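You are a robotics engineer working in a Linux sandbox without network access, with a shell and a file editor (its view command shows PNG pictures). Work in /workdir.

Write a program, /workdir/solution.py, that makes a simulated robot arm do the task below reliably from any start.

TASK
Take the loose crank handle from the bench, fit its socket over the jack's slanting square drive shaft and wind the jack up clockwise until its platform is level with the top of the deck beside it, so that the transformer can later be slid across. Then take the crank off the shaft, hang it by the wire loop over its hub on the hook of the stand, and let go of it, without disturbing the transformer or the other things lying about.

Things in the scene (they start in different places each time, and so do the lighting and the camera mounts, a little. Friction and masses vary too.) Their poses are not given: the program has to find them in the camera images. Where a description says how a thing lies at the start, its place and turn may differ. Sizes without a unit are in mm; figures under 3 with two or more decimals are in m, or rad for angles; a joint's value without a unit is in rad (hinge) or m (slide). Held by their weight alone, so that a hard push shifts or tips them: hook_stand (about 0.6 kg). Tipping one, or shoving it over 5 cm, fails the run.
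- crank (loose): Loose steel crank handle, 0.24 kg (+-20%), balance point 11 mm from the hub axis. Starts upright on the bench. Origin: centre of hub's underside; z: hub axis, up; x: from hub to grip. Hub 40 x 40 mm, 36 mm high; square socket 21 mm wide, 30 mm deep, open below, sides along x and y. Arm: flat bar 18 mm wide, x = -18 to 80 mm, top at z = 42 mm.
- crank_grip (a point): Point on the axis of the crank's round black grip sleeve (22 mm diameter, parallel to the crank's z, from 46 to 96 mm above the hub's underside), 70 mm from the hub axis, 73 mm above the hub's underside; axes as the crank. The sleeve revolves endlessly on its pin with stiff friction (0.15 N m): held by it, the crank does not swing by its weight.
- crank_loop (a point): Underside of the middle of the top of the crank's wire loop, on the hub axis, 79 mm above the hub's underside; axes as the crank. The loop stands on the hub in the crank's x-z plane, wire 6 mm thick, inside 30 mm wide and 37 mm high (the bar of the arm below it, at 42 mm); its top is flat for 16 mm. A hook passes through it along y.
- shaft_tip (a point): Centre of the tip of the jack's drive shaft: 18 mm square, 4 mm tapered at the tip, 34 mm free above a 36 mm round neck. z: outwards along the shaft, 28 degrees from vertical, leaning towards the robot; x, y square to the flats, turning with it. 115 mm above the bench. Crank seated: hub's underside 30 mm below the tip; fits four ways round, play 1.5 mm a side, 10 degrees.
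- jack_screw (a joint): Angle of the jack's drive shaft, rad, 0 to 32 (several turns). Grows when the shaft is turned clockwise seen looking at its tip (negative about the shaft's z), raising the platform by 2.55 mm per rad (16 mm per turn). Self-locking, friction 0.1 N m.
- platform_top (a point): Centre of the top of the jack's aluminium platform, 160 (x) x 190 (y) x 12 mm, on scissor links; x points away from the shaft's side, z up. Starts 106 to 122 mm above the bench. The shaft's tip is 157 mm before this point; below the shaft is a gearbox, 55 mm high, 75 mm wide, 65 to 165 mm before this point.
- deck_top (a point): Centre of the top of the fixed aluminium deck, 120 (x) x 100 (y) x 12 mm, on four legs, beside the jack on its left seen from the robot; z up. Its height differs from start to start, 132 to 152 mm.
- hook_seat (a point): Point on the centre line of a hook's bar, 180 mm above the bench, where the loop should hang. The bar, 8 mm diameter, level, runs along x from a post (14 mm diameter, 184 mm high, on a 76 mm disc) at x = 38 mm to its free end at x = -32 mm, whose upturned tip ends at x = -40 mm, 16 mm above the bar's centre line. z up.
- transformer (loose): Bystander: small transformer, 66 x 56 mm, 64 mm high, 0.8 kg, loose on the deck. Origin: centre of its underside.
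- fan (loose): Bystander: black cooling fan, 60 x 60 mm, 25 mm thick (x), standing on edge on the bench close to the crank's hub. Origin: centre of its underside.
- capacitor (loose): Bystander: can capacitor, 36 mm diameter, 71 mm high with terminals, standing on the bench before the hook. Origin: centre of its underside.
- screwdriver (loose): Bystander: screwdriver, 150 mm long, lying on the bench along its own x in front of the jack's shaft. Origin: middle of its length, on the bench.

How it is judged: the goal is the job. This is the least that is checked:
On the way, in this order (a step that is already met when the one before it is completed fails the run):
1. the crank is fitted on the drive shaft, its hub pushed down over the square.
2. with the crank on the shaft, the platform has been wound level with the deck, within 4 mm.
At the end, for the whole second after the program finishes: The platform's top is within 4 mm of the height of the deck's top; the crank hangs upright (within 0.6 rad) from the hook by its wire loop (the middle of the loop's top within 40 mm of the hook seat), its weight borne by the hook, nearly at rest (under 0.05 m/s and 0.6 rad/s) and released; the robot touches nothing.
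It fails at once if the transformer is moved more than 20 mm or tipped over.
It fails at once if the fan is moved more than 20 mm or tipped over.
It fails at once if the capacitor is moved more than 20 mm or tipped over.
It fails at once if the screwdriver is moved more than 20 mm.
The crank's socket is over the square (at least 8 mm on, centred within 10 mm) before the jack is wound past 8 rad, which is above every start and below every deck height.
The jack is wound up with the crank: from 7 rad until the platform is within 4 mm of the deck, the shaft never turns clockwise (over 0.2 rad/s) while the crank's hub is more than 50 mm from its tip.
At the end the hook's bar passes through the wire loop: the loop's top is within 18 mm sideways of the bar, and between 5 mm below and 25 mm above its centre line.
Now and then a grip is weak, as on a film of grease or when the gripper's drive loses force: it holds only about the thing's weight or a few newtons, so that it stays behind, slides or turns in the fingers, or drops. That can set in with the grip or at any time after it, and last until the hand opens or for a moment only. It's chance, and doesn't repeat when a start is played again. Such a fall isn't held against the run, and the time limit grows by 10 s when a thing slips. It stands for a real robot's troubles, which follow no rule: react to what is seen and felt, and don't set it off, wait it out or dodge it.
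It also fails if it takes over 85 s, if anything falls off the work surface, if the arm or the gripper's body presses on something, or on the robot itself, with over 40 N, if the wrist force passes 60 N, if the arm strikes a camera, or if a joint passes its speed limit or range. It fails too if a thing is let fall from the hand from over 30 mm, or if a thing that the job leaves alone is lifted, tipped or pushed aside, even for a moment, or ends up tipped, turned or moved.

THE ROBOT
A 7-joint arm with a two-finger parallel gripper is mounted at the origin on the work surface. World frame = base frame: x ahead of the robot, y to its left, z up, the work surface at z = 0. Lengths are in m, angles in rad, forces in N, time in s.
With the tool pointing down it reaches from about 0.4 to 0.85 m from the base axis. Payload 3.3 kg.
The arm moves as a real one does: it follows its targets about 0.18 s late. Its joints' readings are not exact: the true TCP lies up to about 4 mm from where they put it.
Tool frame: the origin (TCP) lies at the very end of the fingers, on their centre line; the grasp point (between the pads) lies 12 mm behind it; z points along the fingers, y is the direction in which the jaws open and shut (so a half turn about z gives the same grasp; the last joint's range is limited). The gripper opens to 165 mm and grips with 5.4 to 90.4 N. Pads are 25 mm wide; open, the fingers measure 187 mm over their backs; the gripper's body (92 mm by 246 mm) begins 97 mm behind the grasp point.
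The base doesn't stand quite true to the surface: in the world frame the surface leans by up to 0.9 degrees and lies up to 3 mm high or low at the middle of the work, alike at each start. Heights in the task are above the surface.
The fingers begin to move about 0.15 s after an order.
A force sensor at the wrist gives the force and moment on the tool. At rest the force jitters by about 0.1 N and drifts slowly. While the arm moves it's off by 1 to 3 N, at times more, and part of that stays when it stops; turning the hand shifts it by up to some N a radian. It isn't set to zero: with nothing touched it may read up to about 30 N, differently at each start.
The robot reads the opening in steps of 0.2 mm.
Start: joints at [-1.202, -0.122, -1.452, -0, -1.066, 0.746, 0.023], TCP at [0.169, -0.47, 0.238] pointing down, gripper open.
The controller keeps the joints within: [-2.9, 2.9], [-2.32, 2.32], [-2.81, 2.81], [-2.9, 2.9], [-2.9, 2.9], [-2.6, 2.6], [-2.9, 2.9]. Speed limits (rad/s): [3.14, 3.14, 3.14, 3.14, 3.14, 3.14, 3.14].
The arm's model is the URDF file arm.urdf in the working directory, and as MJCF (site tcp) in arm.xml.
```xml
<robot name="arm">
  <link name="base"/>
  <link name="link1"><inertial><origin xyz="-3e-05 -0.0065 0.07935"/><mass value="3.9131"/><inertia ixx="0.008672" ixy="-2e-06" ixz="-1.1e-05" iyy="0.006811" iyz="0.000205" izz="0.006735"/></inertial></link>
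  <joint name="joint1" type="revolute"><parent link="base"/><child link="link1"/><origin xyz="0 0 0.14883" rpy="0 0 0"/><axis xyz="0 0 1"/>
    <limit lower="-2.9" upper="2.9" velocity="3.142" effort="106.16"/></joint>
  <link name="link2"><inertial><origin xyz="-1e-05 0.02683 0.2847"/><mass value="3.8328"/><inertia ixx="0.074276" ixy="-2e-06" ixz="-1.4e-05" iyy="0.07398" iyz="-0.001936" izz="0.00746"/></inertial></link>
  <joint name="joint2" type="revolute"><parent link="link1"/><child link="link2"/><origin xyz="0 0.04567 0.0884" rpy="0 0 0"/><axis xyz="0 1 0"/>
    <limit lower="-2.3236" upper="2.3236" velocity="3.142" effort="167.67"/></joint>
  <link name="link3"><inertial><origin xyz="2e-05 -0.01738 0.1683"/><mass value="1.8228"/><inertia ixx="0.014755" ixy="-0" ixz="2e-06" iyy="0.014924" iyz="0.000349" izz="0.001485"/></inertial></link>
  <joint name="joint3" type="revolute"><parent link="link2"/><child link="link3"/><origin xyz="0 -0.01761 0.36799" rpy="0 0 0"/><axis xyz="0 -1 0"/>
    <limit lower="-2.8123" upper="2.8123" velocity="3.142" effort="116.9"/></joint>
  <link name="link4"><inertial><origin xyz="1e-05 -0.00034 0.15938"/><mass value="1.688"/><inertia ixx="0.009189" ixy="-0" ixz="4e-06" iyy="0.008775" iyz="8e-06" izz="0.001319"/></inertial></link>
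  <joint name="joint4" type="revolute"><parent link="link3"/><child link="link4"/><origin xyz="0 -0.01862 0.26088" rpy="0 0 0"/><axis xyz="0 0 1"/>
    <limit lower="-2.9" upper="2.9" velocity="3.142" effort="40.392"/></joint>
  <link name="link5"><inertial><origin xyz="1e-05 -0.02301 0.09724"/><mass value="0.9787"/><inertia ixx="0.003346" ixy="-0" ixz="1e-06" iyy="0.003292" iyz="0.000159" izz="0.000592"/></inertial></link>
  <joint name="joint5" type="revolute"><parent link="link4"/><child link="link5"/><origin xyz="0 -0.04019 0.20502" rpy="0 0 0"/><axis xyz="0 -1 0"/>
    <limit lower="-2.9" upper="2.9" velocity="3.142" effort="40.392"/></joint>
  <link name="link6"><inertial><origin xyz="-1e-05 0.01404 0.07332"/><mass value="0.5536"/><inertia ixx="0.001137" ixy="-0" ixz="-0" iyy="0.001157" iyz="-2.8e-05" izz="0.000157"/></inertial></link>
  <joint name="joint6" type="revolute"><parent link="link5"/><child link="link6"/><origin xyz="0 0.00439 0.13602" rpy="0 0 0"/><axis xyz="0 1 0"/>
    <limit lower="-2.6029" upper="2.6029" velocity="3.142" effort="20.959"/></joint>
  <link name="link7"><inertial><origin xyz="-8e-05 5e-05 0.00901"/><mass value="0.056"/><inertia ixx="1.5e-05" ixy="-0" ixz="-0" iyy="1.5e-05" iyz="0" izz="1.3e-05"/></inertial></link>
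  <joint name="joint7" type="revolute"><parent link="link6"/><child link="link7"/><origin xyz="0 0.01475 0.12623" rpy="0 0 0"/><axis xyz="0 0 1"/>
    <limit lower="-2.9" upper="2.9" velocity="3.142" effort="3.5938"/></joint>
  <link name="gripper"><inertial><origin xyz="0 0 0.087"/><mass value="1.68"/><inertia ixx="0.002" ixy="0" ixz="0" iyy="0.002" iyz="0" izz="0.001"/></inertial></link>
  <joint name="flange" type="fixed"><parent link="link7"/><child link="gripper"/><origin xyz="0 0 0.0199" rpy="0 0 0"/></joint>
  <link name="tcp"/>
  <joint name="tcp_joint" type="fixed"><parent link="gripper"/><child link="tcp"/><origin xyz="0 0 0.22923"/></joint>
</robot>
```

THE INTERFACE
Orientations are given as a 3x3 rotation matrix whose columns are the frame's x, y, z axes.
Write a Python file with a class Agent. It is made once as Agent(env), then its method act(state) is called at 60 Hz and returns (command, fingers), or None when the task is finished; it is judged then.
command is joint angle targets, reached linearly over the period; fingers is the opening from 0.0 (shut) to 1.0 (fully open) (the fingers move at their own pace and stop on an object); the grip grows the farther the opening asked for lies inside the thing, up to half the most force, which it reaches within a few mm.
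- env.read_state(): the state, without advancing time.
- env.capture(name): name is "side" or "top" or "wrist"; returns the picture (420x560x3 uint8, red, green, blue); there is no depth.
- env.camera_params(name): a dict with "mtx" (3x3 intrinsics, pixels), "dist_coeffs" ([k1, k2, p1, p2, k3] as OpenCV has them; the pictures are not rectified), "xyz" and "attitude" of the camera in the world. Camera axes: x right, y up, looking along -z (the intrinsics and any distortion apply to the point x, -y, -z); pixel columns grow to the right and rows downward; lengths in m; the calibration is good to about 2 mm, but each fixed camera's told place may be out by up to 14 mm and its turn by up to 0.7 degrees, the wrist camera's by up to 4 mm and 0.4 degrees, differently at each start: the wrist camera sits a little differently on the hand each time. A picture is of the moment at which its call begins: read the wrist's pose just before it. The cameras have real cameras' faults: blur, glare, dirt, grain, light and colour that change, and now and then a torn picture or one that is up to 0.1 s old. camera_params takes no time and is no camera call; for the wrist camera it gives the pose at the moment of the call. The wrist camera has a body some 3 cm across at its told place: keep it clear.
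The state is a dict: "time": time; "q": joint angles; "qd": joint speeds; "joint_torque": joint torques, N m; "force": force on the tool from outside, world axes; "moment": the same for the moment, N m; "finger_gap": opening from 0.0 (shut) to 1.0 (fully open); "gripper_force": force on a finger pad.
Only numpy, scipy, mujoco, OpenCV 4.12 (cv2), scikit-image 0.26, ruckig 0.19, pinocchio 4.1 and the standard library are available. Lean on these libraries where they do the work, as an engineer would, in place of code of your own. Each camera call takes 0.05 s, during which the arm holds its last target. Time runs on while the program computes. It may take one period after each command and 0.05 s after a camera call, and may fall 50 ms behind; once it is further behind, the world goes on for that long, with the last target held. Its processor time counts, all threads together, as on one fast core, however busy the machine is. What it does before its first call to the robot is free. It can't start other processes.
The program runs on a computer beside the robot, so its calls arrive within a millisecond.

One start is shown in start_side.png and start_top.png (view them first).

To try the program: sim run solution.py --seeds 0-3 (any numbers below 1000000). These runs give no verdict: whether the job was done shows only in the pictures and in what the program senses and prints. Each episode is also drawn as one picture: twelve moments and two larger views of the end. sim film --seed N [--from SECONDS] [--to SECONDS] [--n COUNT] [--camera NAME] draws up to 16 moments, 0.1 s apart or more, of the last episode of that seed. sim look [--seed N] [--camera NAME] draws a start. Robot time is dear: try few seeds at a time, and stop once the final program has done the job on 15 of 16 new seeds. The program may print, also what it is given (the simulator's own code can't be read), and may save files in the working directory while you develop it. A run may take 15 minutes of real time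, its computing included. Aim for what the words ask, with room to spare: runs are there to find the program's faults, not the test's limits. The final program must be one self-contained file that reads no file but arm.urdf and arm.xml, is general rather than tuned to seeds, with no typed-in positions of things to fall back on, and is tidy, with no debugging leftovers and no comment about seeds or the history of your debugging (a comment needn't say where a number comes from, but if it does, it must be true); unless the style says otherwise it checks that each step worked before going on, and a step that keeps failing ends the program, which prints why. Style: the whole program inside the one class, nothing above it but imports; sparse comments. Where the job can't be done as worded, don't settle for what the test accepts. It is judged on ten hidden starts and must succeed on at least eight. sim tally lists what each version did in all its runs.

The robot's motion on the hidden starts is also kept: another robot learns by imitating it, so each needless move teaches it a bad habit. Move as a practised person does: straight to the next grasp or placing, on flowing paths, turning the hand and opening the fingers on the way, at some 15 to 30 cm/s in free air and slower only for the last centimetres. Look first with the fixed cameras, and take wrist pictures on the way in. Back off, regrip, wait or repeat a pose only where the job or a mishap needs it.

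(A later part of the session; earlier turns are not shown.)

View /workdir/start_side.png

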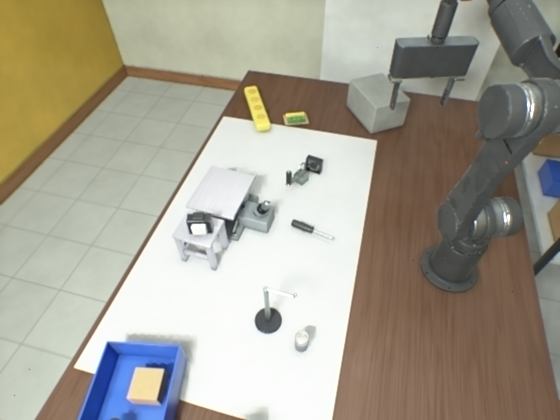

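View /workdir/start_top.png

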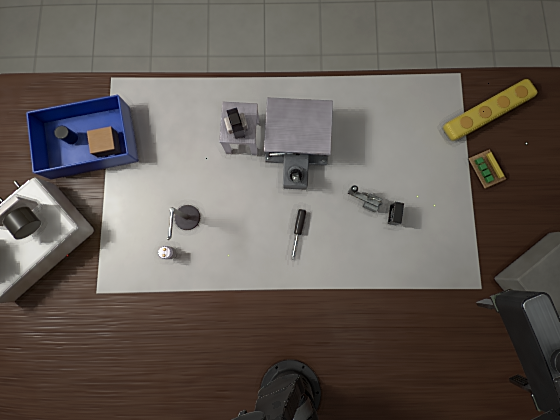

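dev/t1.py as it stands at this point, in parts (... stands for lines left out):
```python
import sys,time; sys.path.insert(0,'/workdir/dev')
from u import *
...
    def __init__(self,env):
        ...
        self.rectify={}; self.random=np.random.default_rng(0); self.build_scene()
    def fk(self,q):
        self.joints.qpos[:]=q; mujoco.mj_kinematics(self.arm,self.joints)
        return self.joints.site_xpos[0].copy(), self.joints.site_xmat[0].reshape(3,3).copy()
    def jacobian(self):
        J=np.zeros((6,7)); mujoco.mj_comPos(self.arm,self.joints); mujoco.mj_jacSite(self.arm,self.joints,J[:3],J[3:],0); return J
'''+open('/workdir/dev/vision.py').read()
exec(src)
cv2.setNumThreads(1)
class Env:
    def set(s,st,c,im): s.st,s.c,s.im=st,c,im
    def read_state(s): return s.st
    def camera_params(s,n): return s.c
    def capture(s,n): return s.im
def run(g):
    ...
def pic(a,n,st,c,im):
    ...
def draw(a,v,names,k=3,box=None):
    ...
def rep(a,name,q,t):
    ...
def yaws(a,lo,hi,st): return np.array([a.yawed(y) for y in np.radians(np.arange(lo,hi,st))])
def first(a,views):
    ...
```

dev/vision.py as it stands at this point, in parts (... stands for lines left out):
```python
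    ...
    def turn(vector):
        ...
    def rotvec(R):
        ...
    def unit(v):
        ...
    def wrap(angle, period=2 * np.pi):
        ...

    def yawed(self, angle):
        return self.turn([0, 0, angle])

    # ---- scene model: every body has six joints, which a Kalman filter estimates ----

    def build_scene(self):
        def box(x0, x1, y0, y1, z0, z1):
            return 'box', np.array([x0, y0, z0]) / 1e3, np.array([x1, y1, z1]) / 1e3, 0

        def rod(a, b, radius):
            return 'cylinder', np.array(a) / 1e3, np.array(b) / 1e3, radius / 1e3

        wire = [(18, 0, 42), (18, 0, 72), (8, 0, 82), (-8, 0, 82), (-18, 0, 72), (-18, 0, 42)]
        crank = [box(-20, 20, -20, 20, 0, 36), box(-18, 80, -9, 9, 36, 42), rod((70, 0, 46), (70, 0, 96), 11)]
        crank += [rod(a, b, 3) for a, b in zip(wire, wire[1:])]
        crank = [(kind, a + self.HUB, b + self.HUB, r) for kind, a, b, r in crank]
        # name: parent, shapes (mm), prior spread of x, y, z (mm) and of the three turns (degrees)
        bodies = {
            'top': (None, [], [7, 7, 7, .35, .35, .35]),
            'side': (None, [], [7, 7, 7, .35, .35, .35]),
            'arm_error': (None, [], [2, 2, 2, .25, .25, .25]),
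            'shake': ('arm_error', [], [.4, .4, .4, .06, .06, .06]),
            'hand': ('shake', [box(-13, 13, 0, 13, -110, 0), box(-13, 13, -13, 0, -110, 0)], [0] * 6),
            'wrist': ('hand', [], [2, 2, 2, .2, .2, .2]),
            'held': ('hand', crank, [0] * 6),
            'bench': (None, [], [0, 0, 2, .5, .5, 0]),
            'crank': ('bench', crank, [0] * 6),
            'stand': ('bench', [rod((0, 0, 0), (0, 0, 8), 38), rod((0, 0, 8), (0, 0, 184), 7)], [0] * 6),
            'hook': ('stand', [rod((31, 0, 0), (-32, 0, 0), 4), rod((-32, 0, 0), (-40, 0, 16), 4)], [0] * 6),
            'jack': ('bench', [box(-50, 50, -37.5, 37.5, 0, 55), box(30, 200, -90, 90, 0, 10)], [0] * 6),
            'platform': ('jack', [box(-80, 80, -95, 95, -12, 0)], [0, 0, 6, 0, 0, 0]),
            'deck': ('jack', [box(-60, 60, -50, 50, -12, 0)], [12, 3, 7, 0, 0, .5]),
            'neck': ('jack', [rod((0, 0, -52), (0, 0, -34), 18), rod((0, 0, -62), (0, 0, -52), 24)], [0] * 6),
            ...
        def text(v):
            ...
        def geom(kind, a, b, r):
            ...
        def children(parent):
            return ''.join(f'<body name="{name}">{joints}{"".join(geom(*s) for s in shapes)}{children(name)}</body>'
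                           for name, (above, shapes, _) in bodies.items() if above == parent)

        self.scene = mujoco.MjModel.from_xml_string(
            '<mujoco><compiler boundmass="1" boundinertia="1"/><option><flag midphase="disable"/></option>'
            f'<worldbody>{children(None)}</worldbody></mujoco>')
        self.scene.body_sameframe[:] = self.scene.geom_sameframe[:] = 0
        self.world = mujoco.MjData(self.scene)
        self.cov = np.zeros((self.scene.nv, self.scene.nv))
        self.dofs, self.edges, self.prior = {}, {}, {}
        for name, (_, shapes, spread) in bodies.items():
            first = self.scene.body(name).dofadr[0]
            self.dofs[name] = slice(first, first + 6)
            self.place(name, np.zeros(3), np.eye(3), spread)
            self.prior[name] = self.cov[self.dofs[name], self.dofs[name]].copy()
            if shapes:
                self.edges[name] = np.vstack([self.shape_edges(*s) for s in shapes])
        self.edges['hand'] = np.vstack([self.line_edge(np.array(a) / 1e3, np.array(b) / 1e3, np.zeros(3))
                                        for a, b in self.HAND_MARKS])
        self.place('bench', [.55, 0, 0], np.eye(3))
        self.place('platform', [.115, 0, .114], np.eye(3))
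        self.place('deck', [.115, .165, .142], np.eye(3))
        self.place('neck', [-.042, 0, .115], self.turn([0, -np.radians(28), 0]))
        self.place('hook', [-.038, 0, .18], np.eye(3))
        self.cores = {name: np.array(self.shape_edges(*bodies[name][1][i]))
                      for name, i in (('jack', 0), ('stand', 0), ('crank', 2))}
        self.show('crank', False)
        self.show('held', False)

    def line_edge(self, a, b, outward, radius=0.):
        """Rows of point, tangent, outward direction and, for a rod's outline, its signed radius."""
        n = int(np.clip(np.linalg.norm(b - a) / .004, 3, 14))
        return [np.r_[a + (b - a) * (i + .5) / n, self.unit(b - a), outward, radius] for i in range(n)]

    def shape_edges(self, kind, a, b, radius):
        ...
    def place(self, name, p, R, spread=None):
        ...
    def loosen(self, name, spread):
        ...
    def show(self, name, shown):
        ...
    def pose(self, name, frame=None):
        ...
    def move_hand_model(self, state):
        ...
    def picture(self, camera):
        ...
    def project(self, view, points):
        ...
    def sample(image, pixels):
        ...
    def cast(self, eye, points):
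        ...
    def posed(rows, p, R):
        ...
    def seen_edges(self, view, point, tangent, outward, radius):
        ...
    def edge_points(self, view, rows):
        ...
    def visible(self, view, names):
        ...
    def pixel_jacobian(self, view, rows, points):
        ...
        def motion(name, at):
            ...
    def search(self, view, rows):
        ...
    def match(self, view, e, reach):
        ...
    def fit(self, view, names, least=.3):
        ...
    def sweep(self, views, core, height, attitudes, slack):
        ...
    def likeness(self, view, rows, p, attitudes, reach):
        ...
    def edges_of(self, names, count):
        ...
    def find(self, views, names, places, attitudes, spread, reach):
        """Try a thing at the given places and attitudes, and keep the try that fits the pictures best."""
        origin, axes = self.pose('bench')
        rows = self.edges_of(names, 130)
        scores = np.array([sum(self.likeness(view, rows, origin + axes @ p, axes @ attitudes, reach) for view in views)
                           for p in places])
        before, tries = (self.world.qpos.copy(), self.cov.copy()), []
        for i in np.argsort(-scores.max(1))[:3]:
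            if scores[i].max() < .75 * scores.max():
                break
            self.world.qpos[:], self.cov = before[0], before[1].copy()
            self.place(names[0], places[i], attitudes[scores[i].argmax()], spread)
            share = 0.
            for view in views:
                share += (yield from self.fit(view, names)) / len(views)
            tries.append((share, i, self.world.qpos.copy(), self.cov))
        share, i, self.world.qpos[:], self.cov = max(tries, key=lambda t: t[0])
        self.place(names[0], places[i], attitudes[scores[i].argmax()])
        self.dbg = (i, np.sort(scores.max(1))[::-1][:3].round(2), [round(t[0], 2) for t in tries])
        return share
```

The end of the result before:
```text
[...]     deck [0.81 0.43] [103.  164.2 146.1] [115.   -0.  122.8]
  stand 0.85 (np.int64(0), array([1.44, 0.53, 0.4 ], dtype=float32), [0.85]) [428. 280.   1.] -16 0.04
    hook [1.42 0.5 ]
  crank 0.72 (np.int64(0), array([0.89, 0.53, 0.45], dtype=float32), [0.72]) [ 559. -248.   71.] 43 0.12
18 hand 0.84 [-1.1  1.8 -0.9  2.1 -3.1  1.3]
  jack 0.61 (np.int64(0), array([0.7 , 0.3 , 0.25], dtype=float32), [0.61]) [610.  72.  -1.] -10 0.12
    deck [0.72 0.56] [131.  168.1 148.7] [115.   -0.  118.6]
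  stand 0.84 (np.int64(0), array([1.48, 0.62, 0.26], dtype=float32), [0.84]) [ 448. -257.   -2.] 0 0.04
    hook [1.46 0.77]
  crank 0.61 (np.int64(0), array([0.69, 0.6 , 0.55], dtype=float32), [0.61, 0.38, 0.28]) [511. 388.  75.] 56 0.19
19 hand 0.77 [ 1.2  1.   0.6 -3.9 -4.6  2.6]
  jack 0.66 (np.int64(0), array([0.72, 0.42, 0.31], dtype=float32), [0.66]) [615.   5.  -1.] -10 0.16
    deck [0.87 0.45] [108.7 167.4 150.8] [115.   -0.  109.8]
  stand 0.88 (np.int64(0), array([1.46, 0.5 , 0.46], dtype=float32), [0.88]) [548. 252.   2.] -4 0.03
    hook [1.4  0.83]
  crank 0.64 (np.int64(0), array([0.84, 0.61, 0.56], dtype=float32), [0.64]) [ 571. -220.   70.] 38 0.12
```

```bash
cd /workdir && cat > dev/t2.py <<'E'
from t1 import *
log,pics,fixed=pickle.load(open('/workdir/dev/p1_33388.pkl','rb'))
a=Agent(Env()); st=pics[0][0]
w=pic(a,'wrist',*pics[0]); run(a.fit(w,['hand']))
views=[pic(a,n,st,*fixed[n]) for n in('side','top')]; first(a,views)
T={}
for i,P in enumerate(pics[1:],1):
    t=time.process_time(); v=pic(a,'wrist',*P)
    q=[run(a.fit(v,g)) for g in(['jack','platform','neck'],['deck'],['crank'],['stand','hook'])]; t=time.process_time()-t
    att=yaws(a,0,90,2); p,R=a.pose('neck'); sc=a.likeness(v,a.edges['shaft'],p,R@att,1)
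    print(i,np.round(q,2),'%.3f'%t,'spin',2*sc.argmax(),round(float(sc.max()),2),round(float(np.median(sc)),2),*[(a.pose(n,f)[0]*1e3).round(1) for n,f in(('deck','jack'),('platform','jack'),('crank',None),('neck',None))],(a.world.qpos[a.dofs['bench']][2:5]*1e3).round(1),(a.world.qpos[a.dofs['arm_error']]*1e3).round(1))
    a.place('shaft',[0,0,0],att[sc.argmax()])
    T[i]=draw(a,v,['jack','platform','neck','deck','crank','stand','hook','shaft'],8)
def z(i,u,v,h=55): return cv2.resize(cv2.getRectSubPix(T[i],(16*h,16*h),(8*u,8*v)),(640,640),interpolation=cv2.INTER_AREA)
cv2.imwrite('/workdir/dev/a.png',grid([z(4,60,60,60),z(8,260,130,90),z(9,258,155,45),z(10,258,135),z(7,420,165,65),z(8,465,265,60),z(8,130,100,100),z(11,160,100,100),z(12,268,140,70)],3))
E
OMP_NUM_THREADS=1 OPENBLAS_NUM_THREADS=1 python dev/t2.py
```

View /workdir/dev/a.png

```text
  jack 0.63 (np.int64(2), array([0.84, 0.31, 0.3 ], dtype=float32), [0.63]) [613.  47.  -2.] -11 0.19
    deck [0.83 0.38] [131.6 169.8 146.2] [115.   -0.  112.3]
  stand 0.81 (np.int64(0), array([1.42, 0.64, 0.45], dtype=float32), [0.81]) [450. 298.   2.] -8 0.05
    hook [1.55 0.62]
  crank 0.70 (np.int64(0), array([0.74, 0.43, 0.4 ], dtype=float32), [0.7]) [ 499. -135.   71.] 46 0.16
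1 [0.  0.  0.5 0. ] 0.046 spin 0 0.0 0.0 [131.4 170.  146.8] [115.    0.  112.8] [ 493.8 -135.7   69.4] [571.3  54.1 112.4] [-2.9  7.9  6.4] [ 2.4  0.1  1.7  1.4 -2.6 -2.8]
2 [0.   0.   0.42 0.  ] 0.046 spin 0 0.0 0.0 [131.4 170.  146.8] [115.    0.  112.7] [ 493.5 -134.1   68.8] [570.9  55.5 111.9] [-3.4  8.5  6.3] [ 2.6 -0.8  2.1  0.5 -2.7 -1.5]
3 [0.51 0.   0.56 0.  ] 0.059 spin 36 0.14 0.03 [131.5 170.4 146.7] [115.   -0.  113.6] [ 492.9 -136.8   69.3] [569.7  55.6 113.4] [-2.2 12.   2.8] [ 3.5 -0.3 -0.2 -2.   0.5 -4.4]
4 [0.61 0.   0.72 0.  ] 0.055 spin 40 0.43 0.23 [131.6 170.3 146.5] [115.   -0.  113.2] [ 492.7 -137.2   69.2] [569.5  54.3 113.2] [-2.4 12.1  3.5] [ 3.2  0.4  0.5 -3.   0.6 -3.4]
5 [0.9  0.   0.62 0.  ] 0.049 spin 0 0.0 0.0 [131.6 170.2 146.4] [115.   -0.  113.2] [ 492.8 -136.9   69.3] [569.4  54.5 113.4] [-2.2 12.1  3.4] [ 3.   0.   0.2 -2.2  0.8 -3.9]
6 [0.   0.   0.83 0.  ] 0.033 spin 0 0.0 0.0 [131.7 170.2 146.3] [115.    0.  113.1] [ 494.4 -136.7   69.2] [570.8  54.8 113.4] [-2.3 11.9  1.4] [-0.3 -0.6  0.4 -1.3  2.7 -3.1]
7 [0.49 0.   0.52 0.  ] 0.064 spin 42 0.43 0.18 [132.4 170.  146.8] [115.  -0. 113.] [ 494.2 -136.8   68.9] [571.   55.4 112.5] [-3.   9.1  2.3] [ 0.9 -1.1  0.9  4.2  0.1 -1.6]
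8 [0.72 0.   0.54 0.57] 0.088 spin 42 0.68 0.22 [131.9 170.5 146.7] [115.    0.  112.8] [ 494.1 -137.5   69. ] [570.9  54.8 112.4] [-3.   8.4  2.5] [ 0.8 -0.4  0.4  5.1  0.7 -4.1]
9 [0.55 0.   0.47 0.  ] 0.065 spin 40 0.75 0.28 [131.9 170.6 146.8] [115.  -0. 113.] [ 493.9 -137.6   68.9] [571.   54.8 112.2] [-3.2  8.   2.4] [ 1.  -0.4  0.3  5.3  1.5 -2.2]
10 [0.64 0.   0.62 0.77] 0.079 spin 40 0.44 0.14 [131.7 170.9 146.8] [115.   -0.  112.9] [ 493.4 -138.    69. ] [570.7  54.4 112.4] [-3.   8.8  2.9] [ 1.8  0.2 -0.3  1.3 -0.  -3.5]
11 [0.81 0.66 0.   0.  ] 0.061 spin 30 0.44 0.2 [130.4 171.2 147.2] [115.   -0.  112.9] [ 493.3 -138.    68.7] [570.6  54.5 112.1] [-3.3  8.7  3.8] [ 1.7  0.4  0.7  1.7  1.2 -3.1]
12 [0.   0.   0.   0.83] 0.036 spin 0 0.0 0.0 [130.4 171.3 147. ] [115.    0.  112.9] [ 493.6 -138.2   68.7] [571.   54.2 112.2] [-3.2  9.5  3.5] [ 0.2  1.5  0.6  0.6  2.7 -2. ]
13 [0.49 0.   0.   0.81] 0.051 spin 40 0.01 0.0 [130.5 171.2 146.9] [115.    0.  112.8] [ 494.  -138.7   68.8] [571.3  53.7 112.4] [-3.   9.5  2.9] [-0.6  2.7 -0.2  1.3  3.4 -5.1]
```

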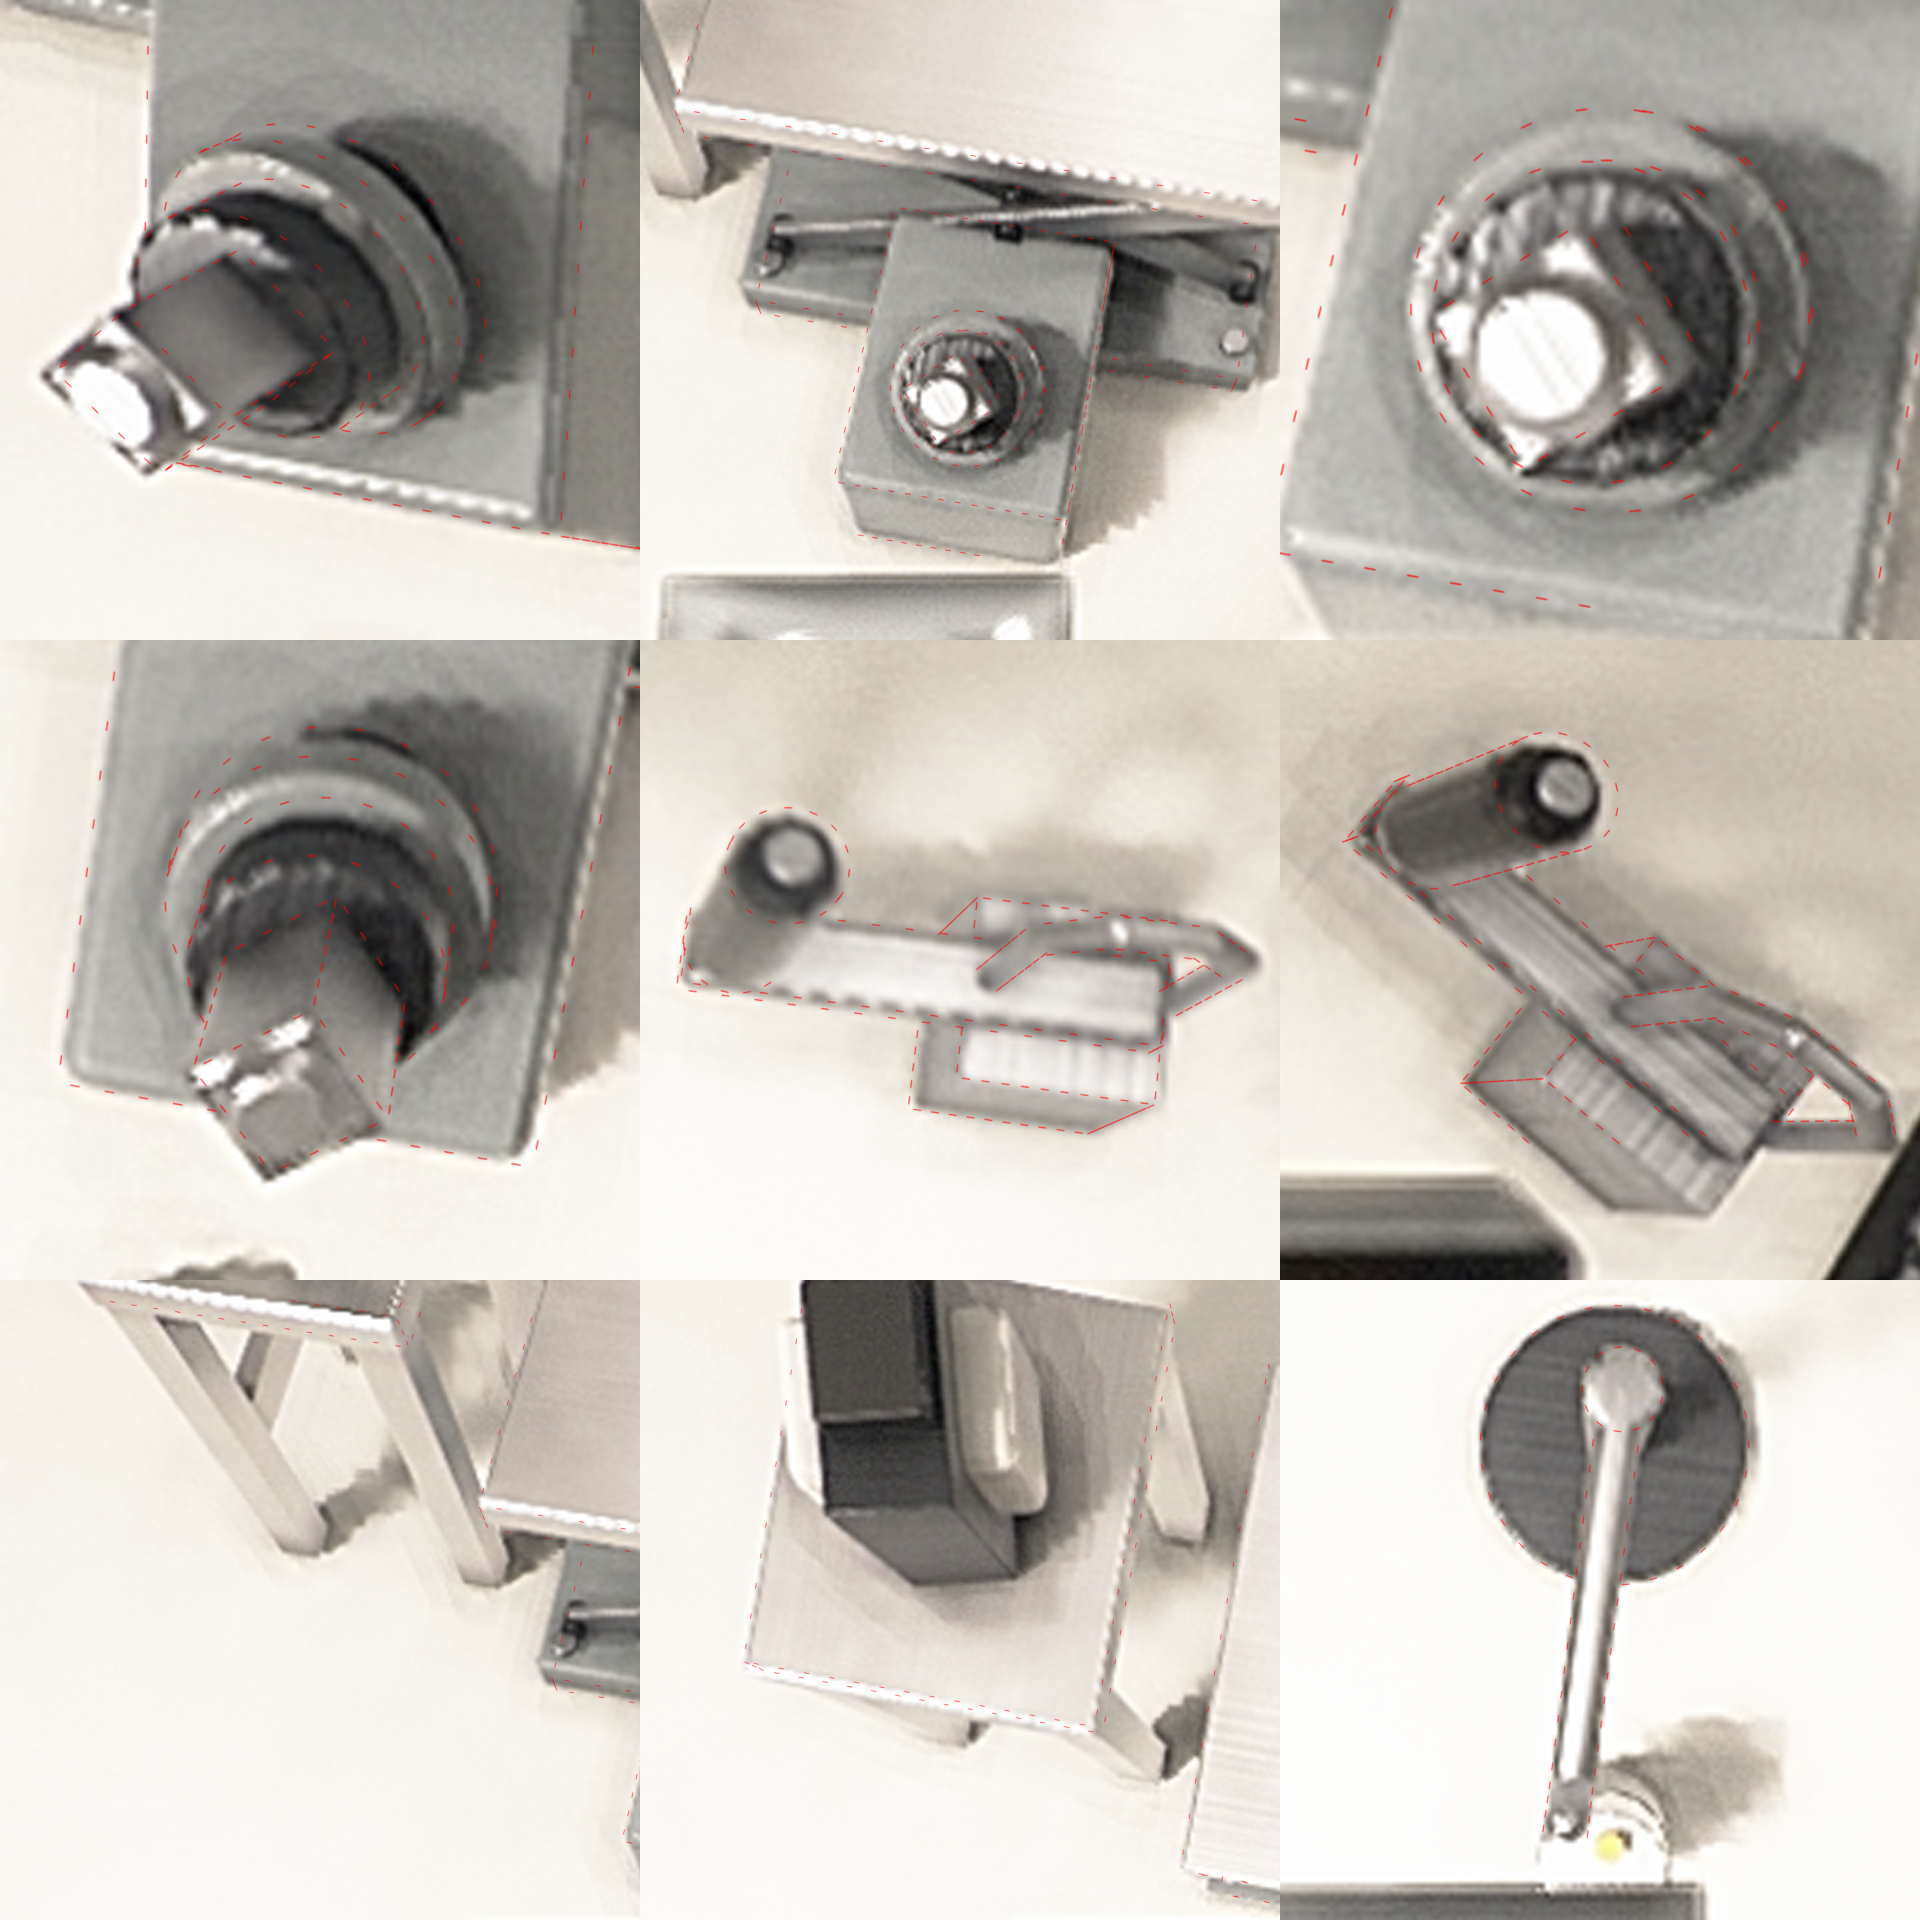

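```bash
cd /workdir && python - <<'E'
s=open('dev/vision.py').read()
s=s.replace("""        def box(x0, x1, y0, y1, z0, z1):
            return 'box', np.array([x0, y0, z0]) / 1e3, np.array([x1, y1, z1]) / 1e3, 0""","""        def box(x0, x1, y0, y1, z0, z1, rounded=0.):
            return 'box', (np.array([x0, y0, z0]) + rounded) / 1e3, (np.array([x1, y1, z1]) - rounded) / 1e3, 0""")
s=s.replace("box(-50, 50, -37.5, 37.5, 0, 55), box(30, 200, -90, 90, 0, 10)","box(-50, 50, -37.5, 37.5, 0, 55, .7), box(30, 200, -95, 95, 0, 10, .4)")
s=s.replace("box(-80, 80, -95, 95, -12, 0)","box(-80, 80, -95, 95, -12, 0, .3)").replace("box(-60, 60, -50, 50, -12, 0)","box(-60, 60, -50, 50, -12, 0, .3)")
s=s.replace("rod((70, 0, 46), (70, 0, 96), 11)","rod((70, 0, 46), (70, 0, 95), 10.7)")
s=s.replace("[rod((0, 0, -52), (0, 0, -34), 18), rod((0, 0, -62), (0, 0, -52), 24)], [0] * 6","[rod((0, 0, -48), (0, 0, -34), 17.7), rod((0, 0, -60), (0, 0, -48), 23.7)], [.7, .7, .7, 0, 0, 0]")
s=s.replace("""            'wrist': ('hand'""","""            'palm': ('hand', [box(-46, 46, -123, 123, -230, -109), box(-95, 0, -30, 20, -230, -135)], [0] * 6),
            'wrist': ('hand'""")
s=s.replace("""            'neck': ('jack'""","""            'transformer': ('deck', [rod((0, 0, 0), (0, 0, 64), 44)], [0] * 6),
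            'neck': ('jack'""")
s=s.replace("        self.show('crank', False)\n        self.show('held', False)\n","        for name in ('crank', 'held', 'palm', 'stand', 'hook'):\n            self.show(name, False)\n")
s=s.replace("        self.dbg = (i, np.sort(scores.max(1))[::-1][:3].round(2), [round(t[0], 2) for t in tries])\n","")
s+='''
    def erase(self, views, names):
        """Take edges that are accounted for out of the pictures' line maps."""
        for view in views:
            for u, v in self.edge_points(view, self.visible(view, names)).pixel:
                cv2.circle(view.lines, (round(u), round(v)), 2, 0, -1)

    def yaws(self, start, stop, step):
        return np.array([self.yawed(a) for a in np.radians(np.arange(start, stop, step))])

    def free_places(self, places, count):
        taken = [(self.pose(name, 'bench')[0], radius) for name, radius in self.taken.items()]
        return [p for p in places[:80] if all(np.linalg.norm((p - c)[:2]) > r for c, r in taken)][:count]

    def find_fixtures(self, views):
        self.taken = {}
        places = self.sweep(views, self.cores['jack'], 0, self.yaws(-15, 16, 15), 5)[:6]
        share = yield from self.find(views, ['jack', 'platform', 'neck'], places, self.yaws(-30, 31, 2.5),
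                                     [10, 10, 0, 0, 0, 3], 3)
        if share < .36:
            return 'jack'
        for view in views[::-1]:
            yield from self.fit(view, ['deck'], .2)
        self.taken = {'platform': .14, 'deck': .09, 'jack': .08}
        self.show('stand', True)
        places = self.free_places(self.sweep(views, self.cores['stand'], 0, self.yaws(0, 1, 1), 3), 4)
        if (yield from self.find(views, ['stand'], places, self.yaws(0, 1, 1), [5, 5, 0, 0, 0, 0], 2)) < .45:
            return 'hook stand'
        self.erase(views, ['stand', 'jack', 'platform', 'neck'])
        self.show('hook', True)
        attitudes = self.yaws(-180, 180, 4)
        bar = self.edges_of(['stand', 'hook'], 999)[len(self.edges['stand']):]
        scores = sum(self.likeness(view, bar, self.pose('stand')[0], self.pose('bench')[1] @ attitudes, 0) for view in views)
        self.place('stand', self.scene.body('stand').pos, attitudes[np.argmax(scores + .15 * attitudes[:, 0, 0])])
        self.loosen('stand', [1, 1, 0, 0, 0, 4])
        self.loosen('deck', [2, 2, 4, 0, 0, 0])
        self.loosen('platform', [0, 0, 3, 0, 0, 0])
        self.taken['stand'] = .06

    def find_upright_crank(self, views):
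        self.show('crank', True)
        places = self.free_places(self.sweep(views, self.cores['crank'], .073, self.yaws(0, 1, 1), 3), 10)
        share = yield from self.find(views, ['crank'], places, self.yaws(-180, 180, 7.5), [4, 4, .5, .3, .3, 4], 1)
        self.loosen('crank', [2, 2, 0, 0, 0, 2])
        return share
'''
open('dev/vision.py','w').write(s)
E
cat > dev/top.py <<'E'
    """Fits the crank on the jack, winds the platform level with the deck and hangs the crank on its hook."""

    TICK = 1 / 60
    LAG = .2
    SPEED = .27
    STROKE = .165
    OPENING = .046
    DOWN = np.diag([-1., 1, -1])
    HUB = np.array([-.07, 0, -.073])  # underside of the hub, from the grip point
    LIFT_PER_RAD = .00255
    PLAY = np.radians(10)
    PIXEL_NOISE = 1.2
    # Edges of the camera's bracket and of the open fingers, in the tool frame (mm), and the bracket's corner (m).
    HAND_MARKS = [((-63.7, 11.3, -139), (-63.7, -13.5, -139)),
                  ((-63.7, 11.3, -139), (-58, 11.6, -140.4)), ((-63.7, -13.5, -139), (-58, -13.5, -140.4)),
                  ((-12.5, 82.5, -3.5), (12.5, 82.5, -3.5)), ((12.5, 82.5, -45), (12.5, 82.5, -3.5)),
                  ((-12.5, -82.5, -3.5), (12.5, -82.5, -3.5)), ((12.5, -82.5, -45), (12.5, -82.5, -3.5))]
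    BRACKET = np.array([-.0637, .0113, -.139])
    # Bearings of the hub from the fingers at which the wrist camera sees it; 0 is the camera's side.
    BEARINGS = np.radians([-45, -20, 0, 20, 40, 60, 75, 90, 105])

    def __init__(self, env):
        cv2.setNumThreads(1)
        self.env = env
        self.arm = mujoco.MjModel.from_xml_path('arm.xml')
        self.joints = mujoco.MjData(self.arm)
        self.random = np.random.default_rng(0)
        self.rectify = {}
        self.build_scene()
        self.clock, self.strokes, self.q = 0., [], None
        self.fingers = 1.
        self.holding = self.on_shaft = self.level = False
        self.spin_votes = np.zeros(45)
        self.script = self.job()

    def act(self, state):
        self.state = state
        if self.q is None:
            self.q = np.array(state['q'])
            self.origin = self.coordinates(*self.fk(self.q))
            self.force, self.tare = np.array(state['force']), np.zeros(3)
        self.force += .5 * (state['force'] - self.force)
        try:
            next(self.script)
        except StopIteration:
            return None
        except RuntimeError as error:
            print(f'Stopped: {error}')
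            return None
        self.clock += self.TICK
        self.q = self.ik(*self.frame(self.target(self.clock)), self.q)
        return self.q.copy(), self.fingers

E
cat > dev/motion.py <<'E'

    # ---- motion: the hand's path is a sum of smooth, overlapping strokes ----

    def fk(self, q):
        self.joints.qpos[:] = q
        mujoco.mj_kinematics(self.arm, self.joints)
        return self.joints.site_xpos[0].copy(), self.joints.site_xmat[0].reshape(3, 3).copy()

    def jacobian(self):
        J = np.zeros((6, 7))
        mujoco.mj_comPos(self.arm, self.joints)
        mujoco.mj_jacSite(self.arm, self.joints, J[:3], J[3:], 0)
        return J

    def ik(self, p, R, start):
        q, posture = start.copy(), np.array([0, 0, 0, 0, 1., 1, 0])
        for _ in range(3):
            at, axes = self.fk(q)
            J = np.vstack([self.jacobian(), posture])
            error = np.r_[p - at, self.rotvec(R @ axes.T), -.32 - posture @ q]
            q += np.linalg.solve(J.T @ J + 1e-5 * np.eye(7), J.T @ error)
        q = start + (q - start) / max(1, np.abs(q - start).max() / (2.6 * self.TICK))
        return np.clip(q, *(self.arm.jnt_range.T * .985))

    def coordinates(self, p, R):
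        """A hand pose as position, tilt and heading; the heading is unwrapped to suit the last joint."""
        tilt = self.unit(np.cross([0, 0, -1], R[:, 2])) * np.arccos(np.clip(-R[2, 2], -1, 1))
        flat, bearing = self.turn(-tilt) @ R @ self.DOWN, np.arctan2(p[1], p[0])
        return np.r_[p, tilt[:2], bearing + self.wrap(np.arctan2(flat[1, 0], flat[0, 0]) - bearing)]

    def frame(self, c):
        return c[:3], self.turn([c[3], c[4], 0]) @ self.yawed(c[5]) @ self.DOWN

    def goal_for(self, p, R, held=None):
        """Where to send the hand so that the crank's grip point comes to the pose p, R."""
        offset, axes = held or self.pose('held', 'hand')
        hand = R @ axes.T
        error = self.world.qpos[self.dofs['arm_error']]
        return self.coordinates(p - hand @ offset - error[:3], self.turn(-error[3:]) @ hand)

    @staticmethod
    def progress(t, duration):
        ramp, t = min(duration / 2, .6), min(max(t, 0), duration)

        def eased(s):
            return s - ramp / 2 if s > ramp else s / 2 - ramp / (2 * np.pi) * np.sin(np.pi * s / ramp)

        return eased(t) / (duration - ramp) if 2 * t < duration else 1 - eased(duration - t) / (duration - ramp)

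    def target(self, t, extra=()):
        return self.origin + sum(step * self.progress(t - start, span) for start, span, step in [*self.strokes, *extra])

    def goal(self):
        return self.target(np.inf)

    def remaining(self):
        return max((start + span for start, span, _ in self.strokes), default=-np.inf) - self.clock

    def duration(self, step):
        length = max(np.linalg.norm(step[:3]) / self.SPEED, np.linalg.norm(step[3:]) / 1.4)
        return length + .6 if length > .6 else max(.3, 2 * np.sqrt(.6 * length))

    def glide(self, goal, span=None, delay=0.):
        step = goal - self.goal()
        for stroke in [s for s in self.strokes if s[0] + s[1] + 1 < self.clock]:
            self.origin = self.origin + stroke[2]
        self.strokes = [s for s in self.strokes if s[0] + s[1] + 1 >= self.clock]
        self.strokes.append((self.clock + delay, span or self.duration(step), step))

    def shift(self, vector, span=None, delay=0.):
        self.glide(self.goal() + np.r_[vector, 0, 0, 0], span, delay)

    def correct(self, goal):
        self.glide(goal, max(self.remaining(), self.duration(goal - self.goal())))

    def halt(self):
        """Drop what is planned and stay where the hand is."""
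        self.origin, self.strokes = self.coordinates(*self.fk(self.state['q'])), []

    def clearance(self, c, movers, obstacles):
        saved = self.scene.body('arm_error').pos.copy(), self.pose('hand', 'shake')[1]
        self.set_hand(*self.frame(c))
        first, second = (np.flatnonzero(np.isin(self.scene.geom_bodyid, [self.scene.body(n).id for n in names]))
                         for names in (movers, obstacles))
        gap = min(mujoco.mj_geomDistance(self.scene, self.world, a, b, .05, None) for a in first for b in second)
        self.set_hand(*saved)
        return gap

    def set_hand(self, p, R):
        self.place('arm_error', p, np.eye(3))
        self.place('hand', np.zeros(3), R)

    def travel(self, goal, delay=0., detours=((0, 0, 1),)):
        """Head for a goal, bowing the path as little as will keep hand and crank clear of the fixtures."""
        movers = ['hand', 'palm'] + ['held'] * self.holding
        step = goal - self.goal()
        start, best = self.clock + delay, None
        needed = min(.025, self.clearance(goal, movers, self.FIXTURES) - .004)
        for bow in [np.zeros(3)] + [size * np.array(d) for size in (.03, .06, .09, .13) for d in detours]:
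            span = self.duration(step) + 3 * np.linalg.norm(bow)
            bow = np.r_[bow, 0, 0, 0]
            plan = [(start, span, step), (start, .55 * span, bow), (start + .45 * span, .55 * span, -bow)]
            gap = min(self.clearance(self.target(start + u * span, plan), movers, self.FIXTURES)
                      for u in np.linspace(.2, .9, 15))
            if best is None or gap > best[0] + .002:
                best = gap, plan
            if gap >= needed:
                break
        self.strokes += best[1]

    def tick(self):
        yield
        if self.holding and self.state['finger_gap'] * self.STROKE < .017:
            raise InterruptedError('the crank has left the fingers')

    def wait(self, seconds):
        until = self.clock + seconds
        while self.clock < until:
            yield from self.tick()

    def arrive(self, early=-LAG):
        while self.remaining() > early:
            yield from self.tick()

    def felt(self):
        return self.force - self.tare

    # ---- looking with the wrist camera ----

    def in_view(self, names):
        self.set_hand_briefly = None
        saved = self.scene.body('arm_error').pos.copy(), self.pose('hand', 'shake')[1]
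        self.set_hand(*self.fk(self.state['q']))
        count = sum(map(len, self.visible(self.lens, names).values()))
        self.set_hand(*saved)
        return count

    def look(self, *groups):
        view = self.picture('wrist')
        if self.holding:
            yield from self.check_held(view)
        shares = []
        for names in groups:
            shares.append((yield from self.fit(view, names)))
            if names is self.JACK and shares[-1] > .3 and not self.on_shaft:
                self.read_spin(view)
        return shares

    def watch(self, groups, subject, enough, aim, early):
        """Take pictures on the way whenever the subject is in view, and steer by them. Returns how many showed it."""
        seen, due = 0, self.clock
        while self.remaining() > early:
            if self.clock >= due and self.remaining() < early + 1.3:
                due = self.clock + .08
                if self.in_view(subject) >= enough:
                    due = self.clock + .4
                    end = self.clock + self.remaining()
                    if (yield from self.look(*groups))[0] > .35:
                        seen += 1
                        self.correct(aim())
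                        if self.clock + self.remaining() < end + .35:
                            early += self.clock + self.remaining() - end
            yield from self.tick()
        return seen

    def read_spin(self, view):
        count = len(self.visible(view, ['shaft'])['shaft'])
        if count >= 28:
            p, R = self.pose('neck')
            scores = self.likeness(view, self.edges['shaft'], p, R @ self.yaws(0, 90, 2), 1)
            self.spin_votes += (scores - scores.mean()) * (.35 / np.linalg.norm(p - self.pose('wrist')[0])) ** 2
            self.place('shaft', np.zeros(3), self.yawed(np.radians(2 * self.spin_votes.argmax())))

    def check_held(self, view):
        if self.on_shaft:
            return
        self.loosen('held', [.3, .1, .3, .3, .3, .4])
        yield from self.fit(view, ['held'])

    # ---- the job ----

    def job(self):
        yield from self.survey()
        yield from self.pick_up()
        yield from self.seat()
        yield from self.wind()
        yield from self.unseat()
        yield from self.hang()

    def survey(self):
        self.lens = self.picture('wrist')
        if (yield from self.fit(self.lens, ['hand'], .5)) < .5:
            yield from self.fit(self.picture('wrist'), ['hand'], .4)
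        for _ in range(3):
            views = [self.picture('side'), self.picture('top')]
            missing = yield from self.find_fixtures(views)
            if not missing and (yield from self.find_upright_crank(views)) > .42:
                return
        raise RuntimeError(f'cannot find the {missing or "crank"}')

    def grip(self, bearing):
        """The crank's pose in the hand when it is held by the sleeve with the hub at this bearing."""
        return np.array([0, 0, -.018]), self.yawed(bearing) @ np.diag([1., -1, -1])

    def wrist_strain(self, c):
        return 20 * max(0, abs(c[5] - np.arctan2(c[1], c[0])) - 2.6)

    def pick_up(self):
        def over(height, bearing):
            p, R = self.pose('crank')
            return self.goal_for(p + height * R[:, 2], R, self.grip(bearing))

        def cost(bearing):
            c = over(0, bearing)
            return (.5 * abs(c[5] - self.goal()[5]) + .5 * abs(c[5] - .3) + .8 * abs(bearing - 1.4) + self.wrist_strain(c)
                    + 300 * max(0, .03 - self.clearance(c, ['palm'], self.FIXTURES)))

        bearing = min(self.BEARINGS, key=cost)
        self.fingers = self.OPENING / self.STROKE
        self.travel(over(.085, bearing))
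        seen = yield from self.watch([['crank']], ['crank'], 110, lambda: over(.085, bearing), .45)
        self.glide(over(0, bearing), 1.2)
        yield from self.wait(.35)
        yield from self.look(['crank'])
        self.correct(over(0, bearing))
        yield from self.arrive(0)
        self.fingers = 0.
        yield from self.wait(.3)
        while self.state['gripper_force'] < 20:
            yield
        self.move_hand_model(self.state)
        p, R = self.pose('crank', 'hand')
        self.place('held', p * [1, 0, 1], R, [1.5, .5, 1.5, 1.5, 1.5, 2.5])
        self.show('crank', False)
        self.show('held', True)
        self.holding = True

    def on_axis(self, angle, depth, aside=np.zeros(3)):
        """Hand goal with the socket this far over the shaft and the crank's arm at this angle round it."""
        tip, axes = self.pose('shaft')[0], self.pose('neck')[1]
        R = axes @ self.yawed(angle)
        return self.goal_for(tip + aside - depth * axes[:, 2] - R @ self.HUB, R)

    def shaft_angle(self):
        R = self.pose('shaft', 'neck')[1]
        return np.arctan2(R[1, 0], R[0, 0])

    def seat(self):
        held = self.pose('held', 'hand')[1]
        bearing = np.arctan2(held[1, 0], held[0, 0])
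        ideal = np.pi - bearing + .35

        def angle():
            return ideal + self.wrap(self.shaft_angle() - ideal, np.pi / 2) if self.spin_votes.max() > .2 else ideal

        def viewpoint():
            return self.on_axis(angle(), -.045, .04 * self.frame(self.on_axis(angle(), 0))[1][:, 0])

        self.shift([0, 0, .085], .9)
        self.travel(viewpoint() , .5)
        yield from self.wait(.7)
        yield from self.look()
        seen = yield from self.watch([self.JACK], ['shaft'], 28, viewpoint, .2)
        self.loosen('shaft', [0, 0, 0, 0, 0, 4])
        yield from self.look(self.JACK, ['shaft', 'neck'])
        ideal = self.angle = angle()
        self.correct(self.on_axis(self.angle, -.045))
        self.glide(self.on_axis(self.angle, -.008), .9, max(0, self.remaining() - .55))
        yield from self.arrive(.1)
        yield from self.look(self.JACK)
        self.correct(self.on_axis(self.angle, -.008))
        yield from self.arrive(0)
        yield from self.insert()
        self.on_shaft = True

    def depth(self):
        """How far the socket is over the shaft, going by the joints."""
        axis = self.pose('neck')[1][:, 2]
        return axis @ (self.on_axis(self.angle, 0)[:3] - self.fk(self.state['q'])[0])

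    def insert(self):
        axis = self.pose('neck')[1][:, 2]
        self.tare = self.force.copy()
        until, speed = self.clock + 6, 0.
        while self.clock < until:
            depth, force = self.depth(), self.felt()
            push, side = force @ axis, force - (force @ axis) * axis
            wanted = .04 if .007 < depth < .017 else .016
            wanted *= np.clip(1 - push / 4, -.5, 1)
            speed += np.clip(wanted - speed, -.01, .003)
            self.origin[:3] += self.TICK * (.0008 * self.beyond(side, 1.5) - speed * axis)
            if depth > .024 and push > 3 or depth > .035:
                self.origin[:3] += axis * (axis @ (self.fk(self.state['q'])[0] - self.goal()[:3]) + .0007)
                return
            yield from self.tick()
        raise RuntimeError('socket does not go on')

    def beyond(self, force, dead):
        return self.unit(force) * max(0, np.linalg.norm(force) - dead)

    def follow_crank(self):
        """Bring the model's crank, shaft and platform up to date with the hand's way round the shaft."""
        p, R = self.fk(self.state['q'])
        axes = self.pose('neck')[1]
        arm = axes.T @ (p + R @ self.pose('held', 'hand')[0] - self.centre)
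        self.angle += self.wrap(np.arctan2(arm[1], arm[0]) - self.angle)
        slack = self.angle - self.square
        turned = slack - np.clip(slack, -self.PLAY, self.PLAY)
        self.square += turned
        self.world.qpos[self.dofs['shaft']][5] += turned
        self.scene.body('platform').pos[2] -= self.LIFT_PER_RAD * turned
        arm = (R @ self.pose('held', 'hand')[1]).T @ axes @ arm
        self.world.qpos[self.dofs['held']][5] += np.arctan2(arm[1], arm[0])
        mujoco.mj_kinematics(self.scene, self.world)

    def shortfall(self):
        return self.pose('deck', 'platform')[0][2]

    def wind(self):
        axes = self.pose('neck')[1]
        axis = axes[:, 2]
        offset, held = self.pose('held', 'hand')
        p, R = self.frame(self.goal())
        self.centre = p + R @ (offset + held @ [self.HUB[0], 0, 0])
        arm = axes.T @ R @ held[:, 0]
        self.angle = self.square = angle = np.arctan2(arm[1], arm[0])
        self.strokes, speed, twist, looking, due = [], 0., 0., iter(()), self.clock

        def last_angle():
            return self.square - self.PLAY - self.shortfall() / self.LIFT_PER_RAD

        bearing = np.arctan2(held[1, 0], held[0, 0]) - (last_angle() - angle)
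        whole_twist = min((self.wrap(b - bearing) for b in self.BEARINGS[1:-1]), key=abs)
        whole = angle - last_angle()
        first = angle
        while abs(last_angle() - angle) > .02 or abs(speed) > .1:
            self.follow_crank()
            left = last_angle() - angle
            speed += np.clip(np.sign(left) * min(2.6, np.sqrt(2 * 3 * abs(left)), 6 * abs(left)) - speed, -.07, .07)
            angle += speed * self.TICK
            outward = axes @ [np.cos(self.angle), np.sin(self.angle), 0]
            force = self.felt()
            self.centre += self.TICK * .0004 * (self.beyond(force @ outward * outward, 2.5) + self.beyond(force @ axis * axis, 2.5))
            hand = self.turn(axis * whole_twist * self.progress(first - angle, whole)) @ R
            grip = self.centre + axes @ [np.cos(angle), np.sin(angle), 0] * .07 * (1 + .003 * speed ** 2)
            heading, self.origin = self.origin[5], self.coordinates(grip - hand @ offset, hand)
            if next(looking, 'idle') == 'idle' and self.clock > due:
                due = self.clock + .08
                if self.in_view(['deck']) >= 40:
                    looking, due = self.look(self.JACK, ['deck', 'platform']), self.clock + .45
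            yield from self.tick()
        yield from looking
        self.level = True
        self.angle_sent = angle

    def unseat(self):
        axes = self.pose('neck')[1]
        self.shift(.07 * .6 * self.PLAY * axes @ [-np.sin(self.angle_sent), np.cos(self.angle_sent), 0], .4)
        self.shift(.06 * axes[:, 2], 1.1, .3)
        yield from self.wait(.75)
        self.follow_crank()
        self.loosen('held', [.5, .2, .5, 1, 1, 2])
        self.on_shaft = False
        yield from self.arrive(.4)

    def hang(self):
        def at_hook(side, along, rise, across=0.):
            seat, axes = self.pose('hook')
            R = axes @ self.yawed(side * np.pi / 2) @ self.turn([0, .13, 0])
            return self.goal_for(seat + axes @ [along, 0, rise] - R @ (self.HUB + [across, 0, .075]), R)

        def cost(side):
            c = at_hook(side, 0, 0)
            return abs(c[5] - self.goal()[5]) + self.wrist_strain(c) + 300 * max(0, .03 - self.clearance(c, ['palm'], self.FIXTURES))

        side = min((1, -1), key=cost)
        self.travel(at_hook(side, -.085, .022), 0, (-self.pose('hook')[1][:, 0], (0, 0, 1)))
        seen = yield from self.watch([self.STAND], ['hook'], 20, lambda: at_hook(side, -.085, .022), .3)
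        yield from self.look(self.STAND)
        self.correct(at_hook(side, -.085, .022))
        self.glide(at_hook(side, -.003, .022), 1.2)
        yield from self.arrive(.25)
        self.tare = self.force.copy()
        yield from self.look(self.STAND)
        self.glide(at_hook(side, -.003, .0, .004), .8)
        yield from self.arrive()
        self.holding = False
        for gap in np.r_[np.linspace(.018, .03, 40), np.linspace(.03, self.OPENING, 10)]:
            self.fingers = gap / self.STROKE
            yield
        self.shift([0, 0, .075], 1., .1)
        yield from self.arrive()
        self.move_hand_model(self.state)
        for i in range(8):
            self.picture('wrist')
            yield from self.wait(.1)
E
sed -i "s/^    # Bearings of the hub/    JACK = ['jack', 'platform', 'neck']\n    STAND = ['stand', 'hook']\n    FIXTURES = ['stand', 'hook', 'platform', 'deck', 'transformer', 'shaft', 'neck']\n&/" dev/top.py
cat > dev/debug.py <<'E'


import pickle, time, os, traceback
Core = Agent
class Agent(Core):
    def __init__(self, env):
        self.L = dict(ticks=[], pics=[], fits=[], notes=[])
        outer = self
        class Env:
            def read_state(s): s.st = env.read_state(); return s.st
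            def camera_params(s, n): s.c = env.camera_params(n); return s.c
            def capture(s, n):
                im = env.capture(n); outer.L['pics'].append((n, s.st, s.c, im)); return im
        super().__init__(Env())
        self.phase = ''
    def snapshot(self):
        return (self.world.qpos.copy(), self.scene.body_pos.copy(), self.scene.body_quat.copy(), self.scene.geom_group.copy(), self.scene.geom_pos.copy())
    def picture(self, camera):
        v = super().picture(camera); v.index = len(self.L['pics']) - 1; return v
    def fit(self, view, names, least=.3):
        before = self.snapshot(), self.cov.copy()
        share = yield from super().fit(view, names, least)
        self.L['fits'].append(dict(pic=view.index, names=names, share=share, t=self.state['time'], before=before, after=self.snapshot(), phase=self.phase, votes=self.spin_votes.copy()))
        return share
    def stack(self):
        g, out = self.script, []
        while g is not None and hasattr(g, 'gi_code'):
            out.append(g.gi_code.co_name); g = g.gi_yieldfrom
        return [n for n in out if n not in ('job', 'tick', 'wait', 'arrive', 'fit', 'look', 'watch', 'check_held', 'find', 'settle')]
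    def act(self, state):
        t = time.process_time()
        try: out = super().act(state)
        except Exception:
            print(traceback.format_exc()); out = None
        phase = '/'.join(self.stack())
        if phase != self.phase:
            self.L['notes'].append((state['time'], phase)); self.phase = phase
        self.L['ticks'].append(dict(state, cmd=self.q.copy(), fingers=self.fingers, cpu=time.process_time() - t, phase=phase, felt=self.felt().copy(), clock=self.clock))
        if out is None or state['time'] > 83:
            top = [p for p in self.L['pics'] if p[0] == 'top'][0]
            key = '%05d' % (int(abs(top[2]['xyz'][0]) * 1e7) % 100000)
            self.L['final'] = self.snapshot()
            pickle.dump(self.L, open(f'/workdir/dev/log/{key}.pkl', 'wb'))
            print('KEY', key, ' '.join(f'{t:.1f}:{p}' for t, p in self.L['notes']))
            print('deck', (self.pose('deck', 'jack')[0] * 1e3).round(1), 'shortfall %.1f' % (1e3 * self.shortfall()), 'bench', (self.world.qpos[self.dofs['bench']][2:5] * 1e3).round(1))
            return None
        return out
E
mkdir -p dev/log; cat > dev/go.sh <<'E'
#!/bin/bash
cd /workdir
cat dev/head.py dev/top.py dev/vision.py dev/motion.py > solution.py
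cat solution.py dev/debug.py $2 > dev/run.py
[ -z "$1" ] && exit
sim run dev/run.py --seeds $1 > dev/o.txt; cat dev/o.txt; cat dev/o.txt >> dev/all.txt
python - <<'P'
import re,os
for blk in re.split(r'(?=^seed \d+:)',open('/workdir/dev/o.txt').read(),flags=re.M):
    m=re.match(r'seed (\d+):.*?KEY (\d+)',blk,re.S)
    if m: os.rename(f'/workdir/dev/log/{m[2]}.pkl',f'/workdir/dev/log/s{m[1]}.pkl')
P
E
chmod +x dev/go.sh; sed -i '/set_hand_briefly/d' dev/motion.py; dev/go.sh 0
```

```text
seed 0: ran (25.22 s, 0.06 s of it while the program computed)
  peaks (forces smoothed over 0.04 s; joint_speed as a share of its limit): {'wrist_N': 19.1, 'joint_speed': 0.47}
  printed:
    KEY 38854 0.0:survey 0.1:survey/find_fixtures 0.4:survey/find_upright_crank 0.5:pick_up 4.1:seat 7.5:seat/insert 9.7:wind 15.3:unseat 16.3:hang 23.9:
    deck [128.5 173.8 145. ] shortfall 0.6 bench [-3.7  7.   6.1]
seed 0 drawn, picture: /workdir/pics/film_24_0.png
1 run
```

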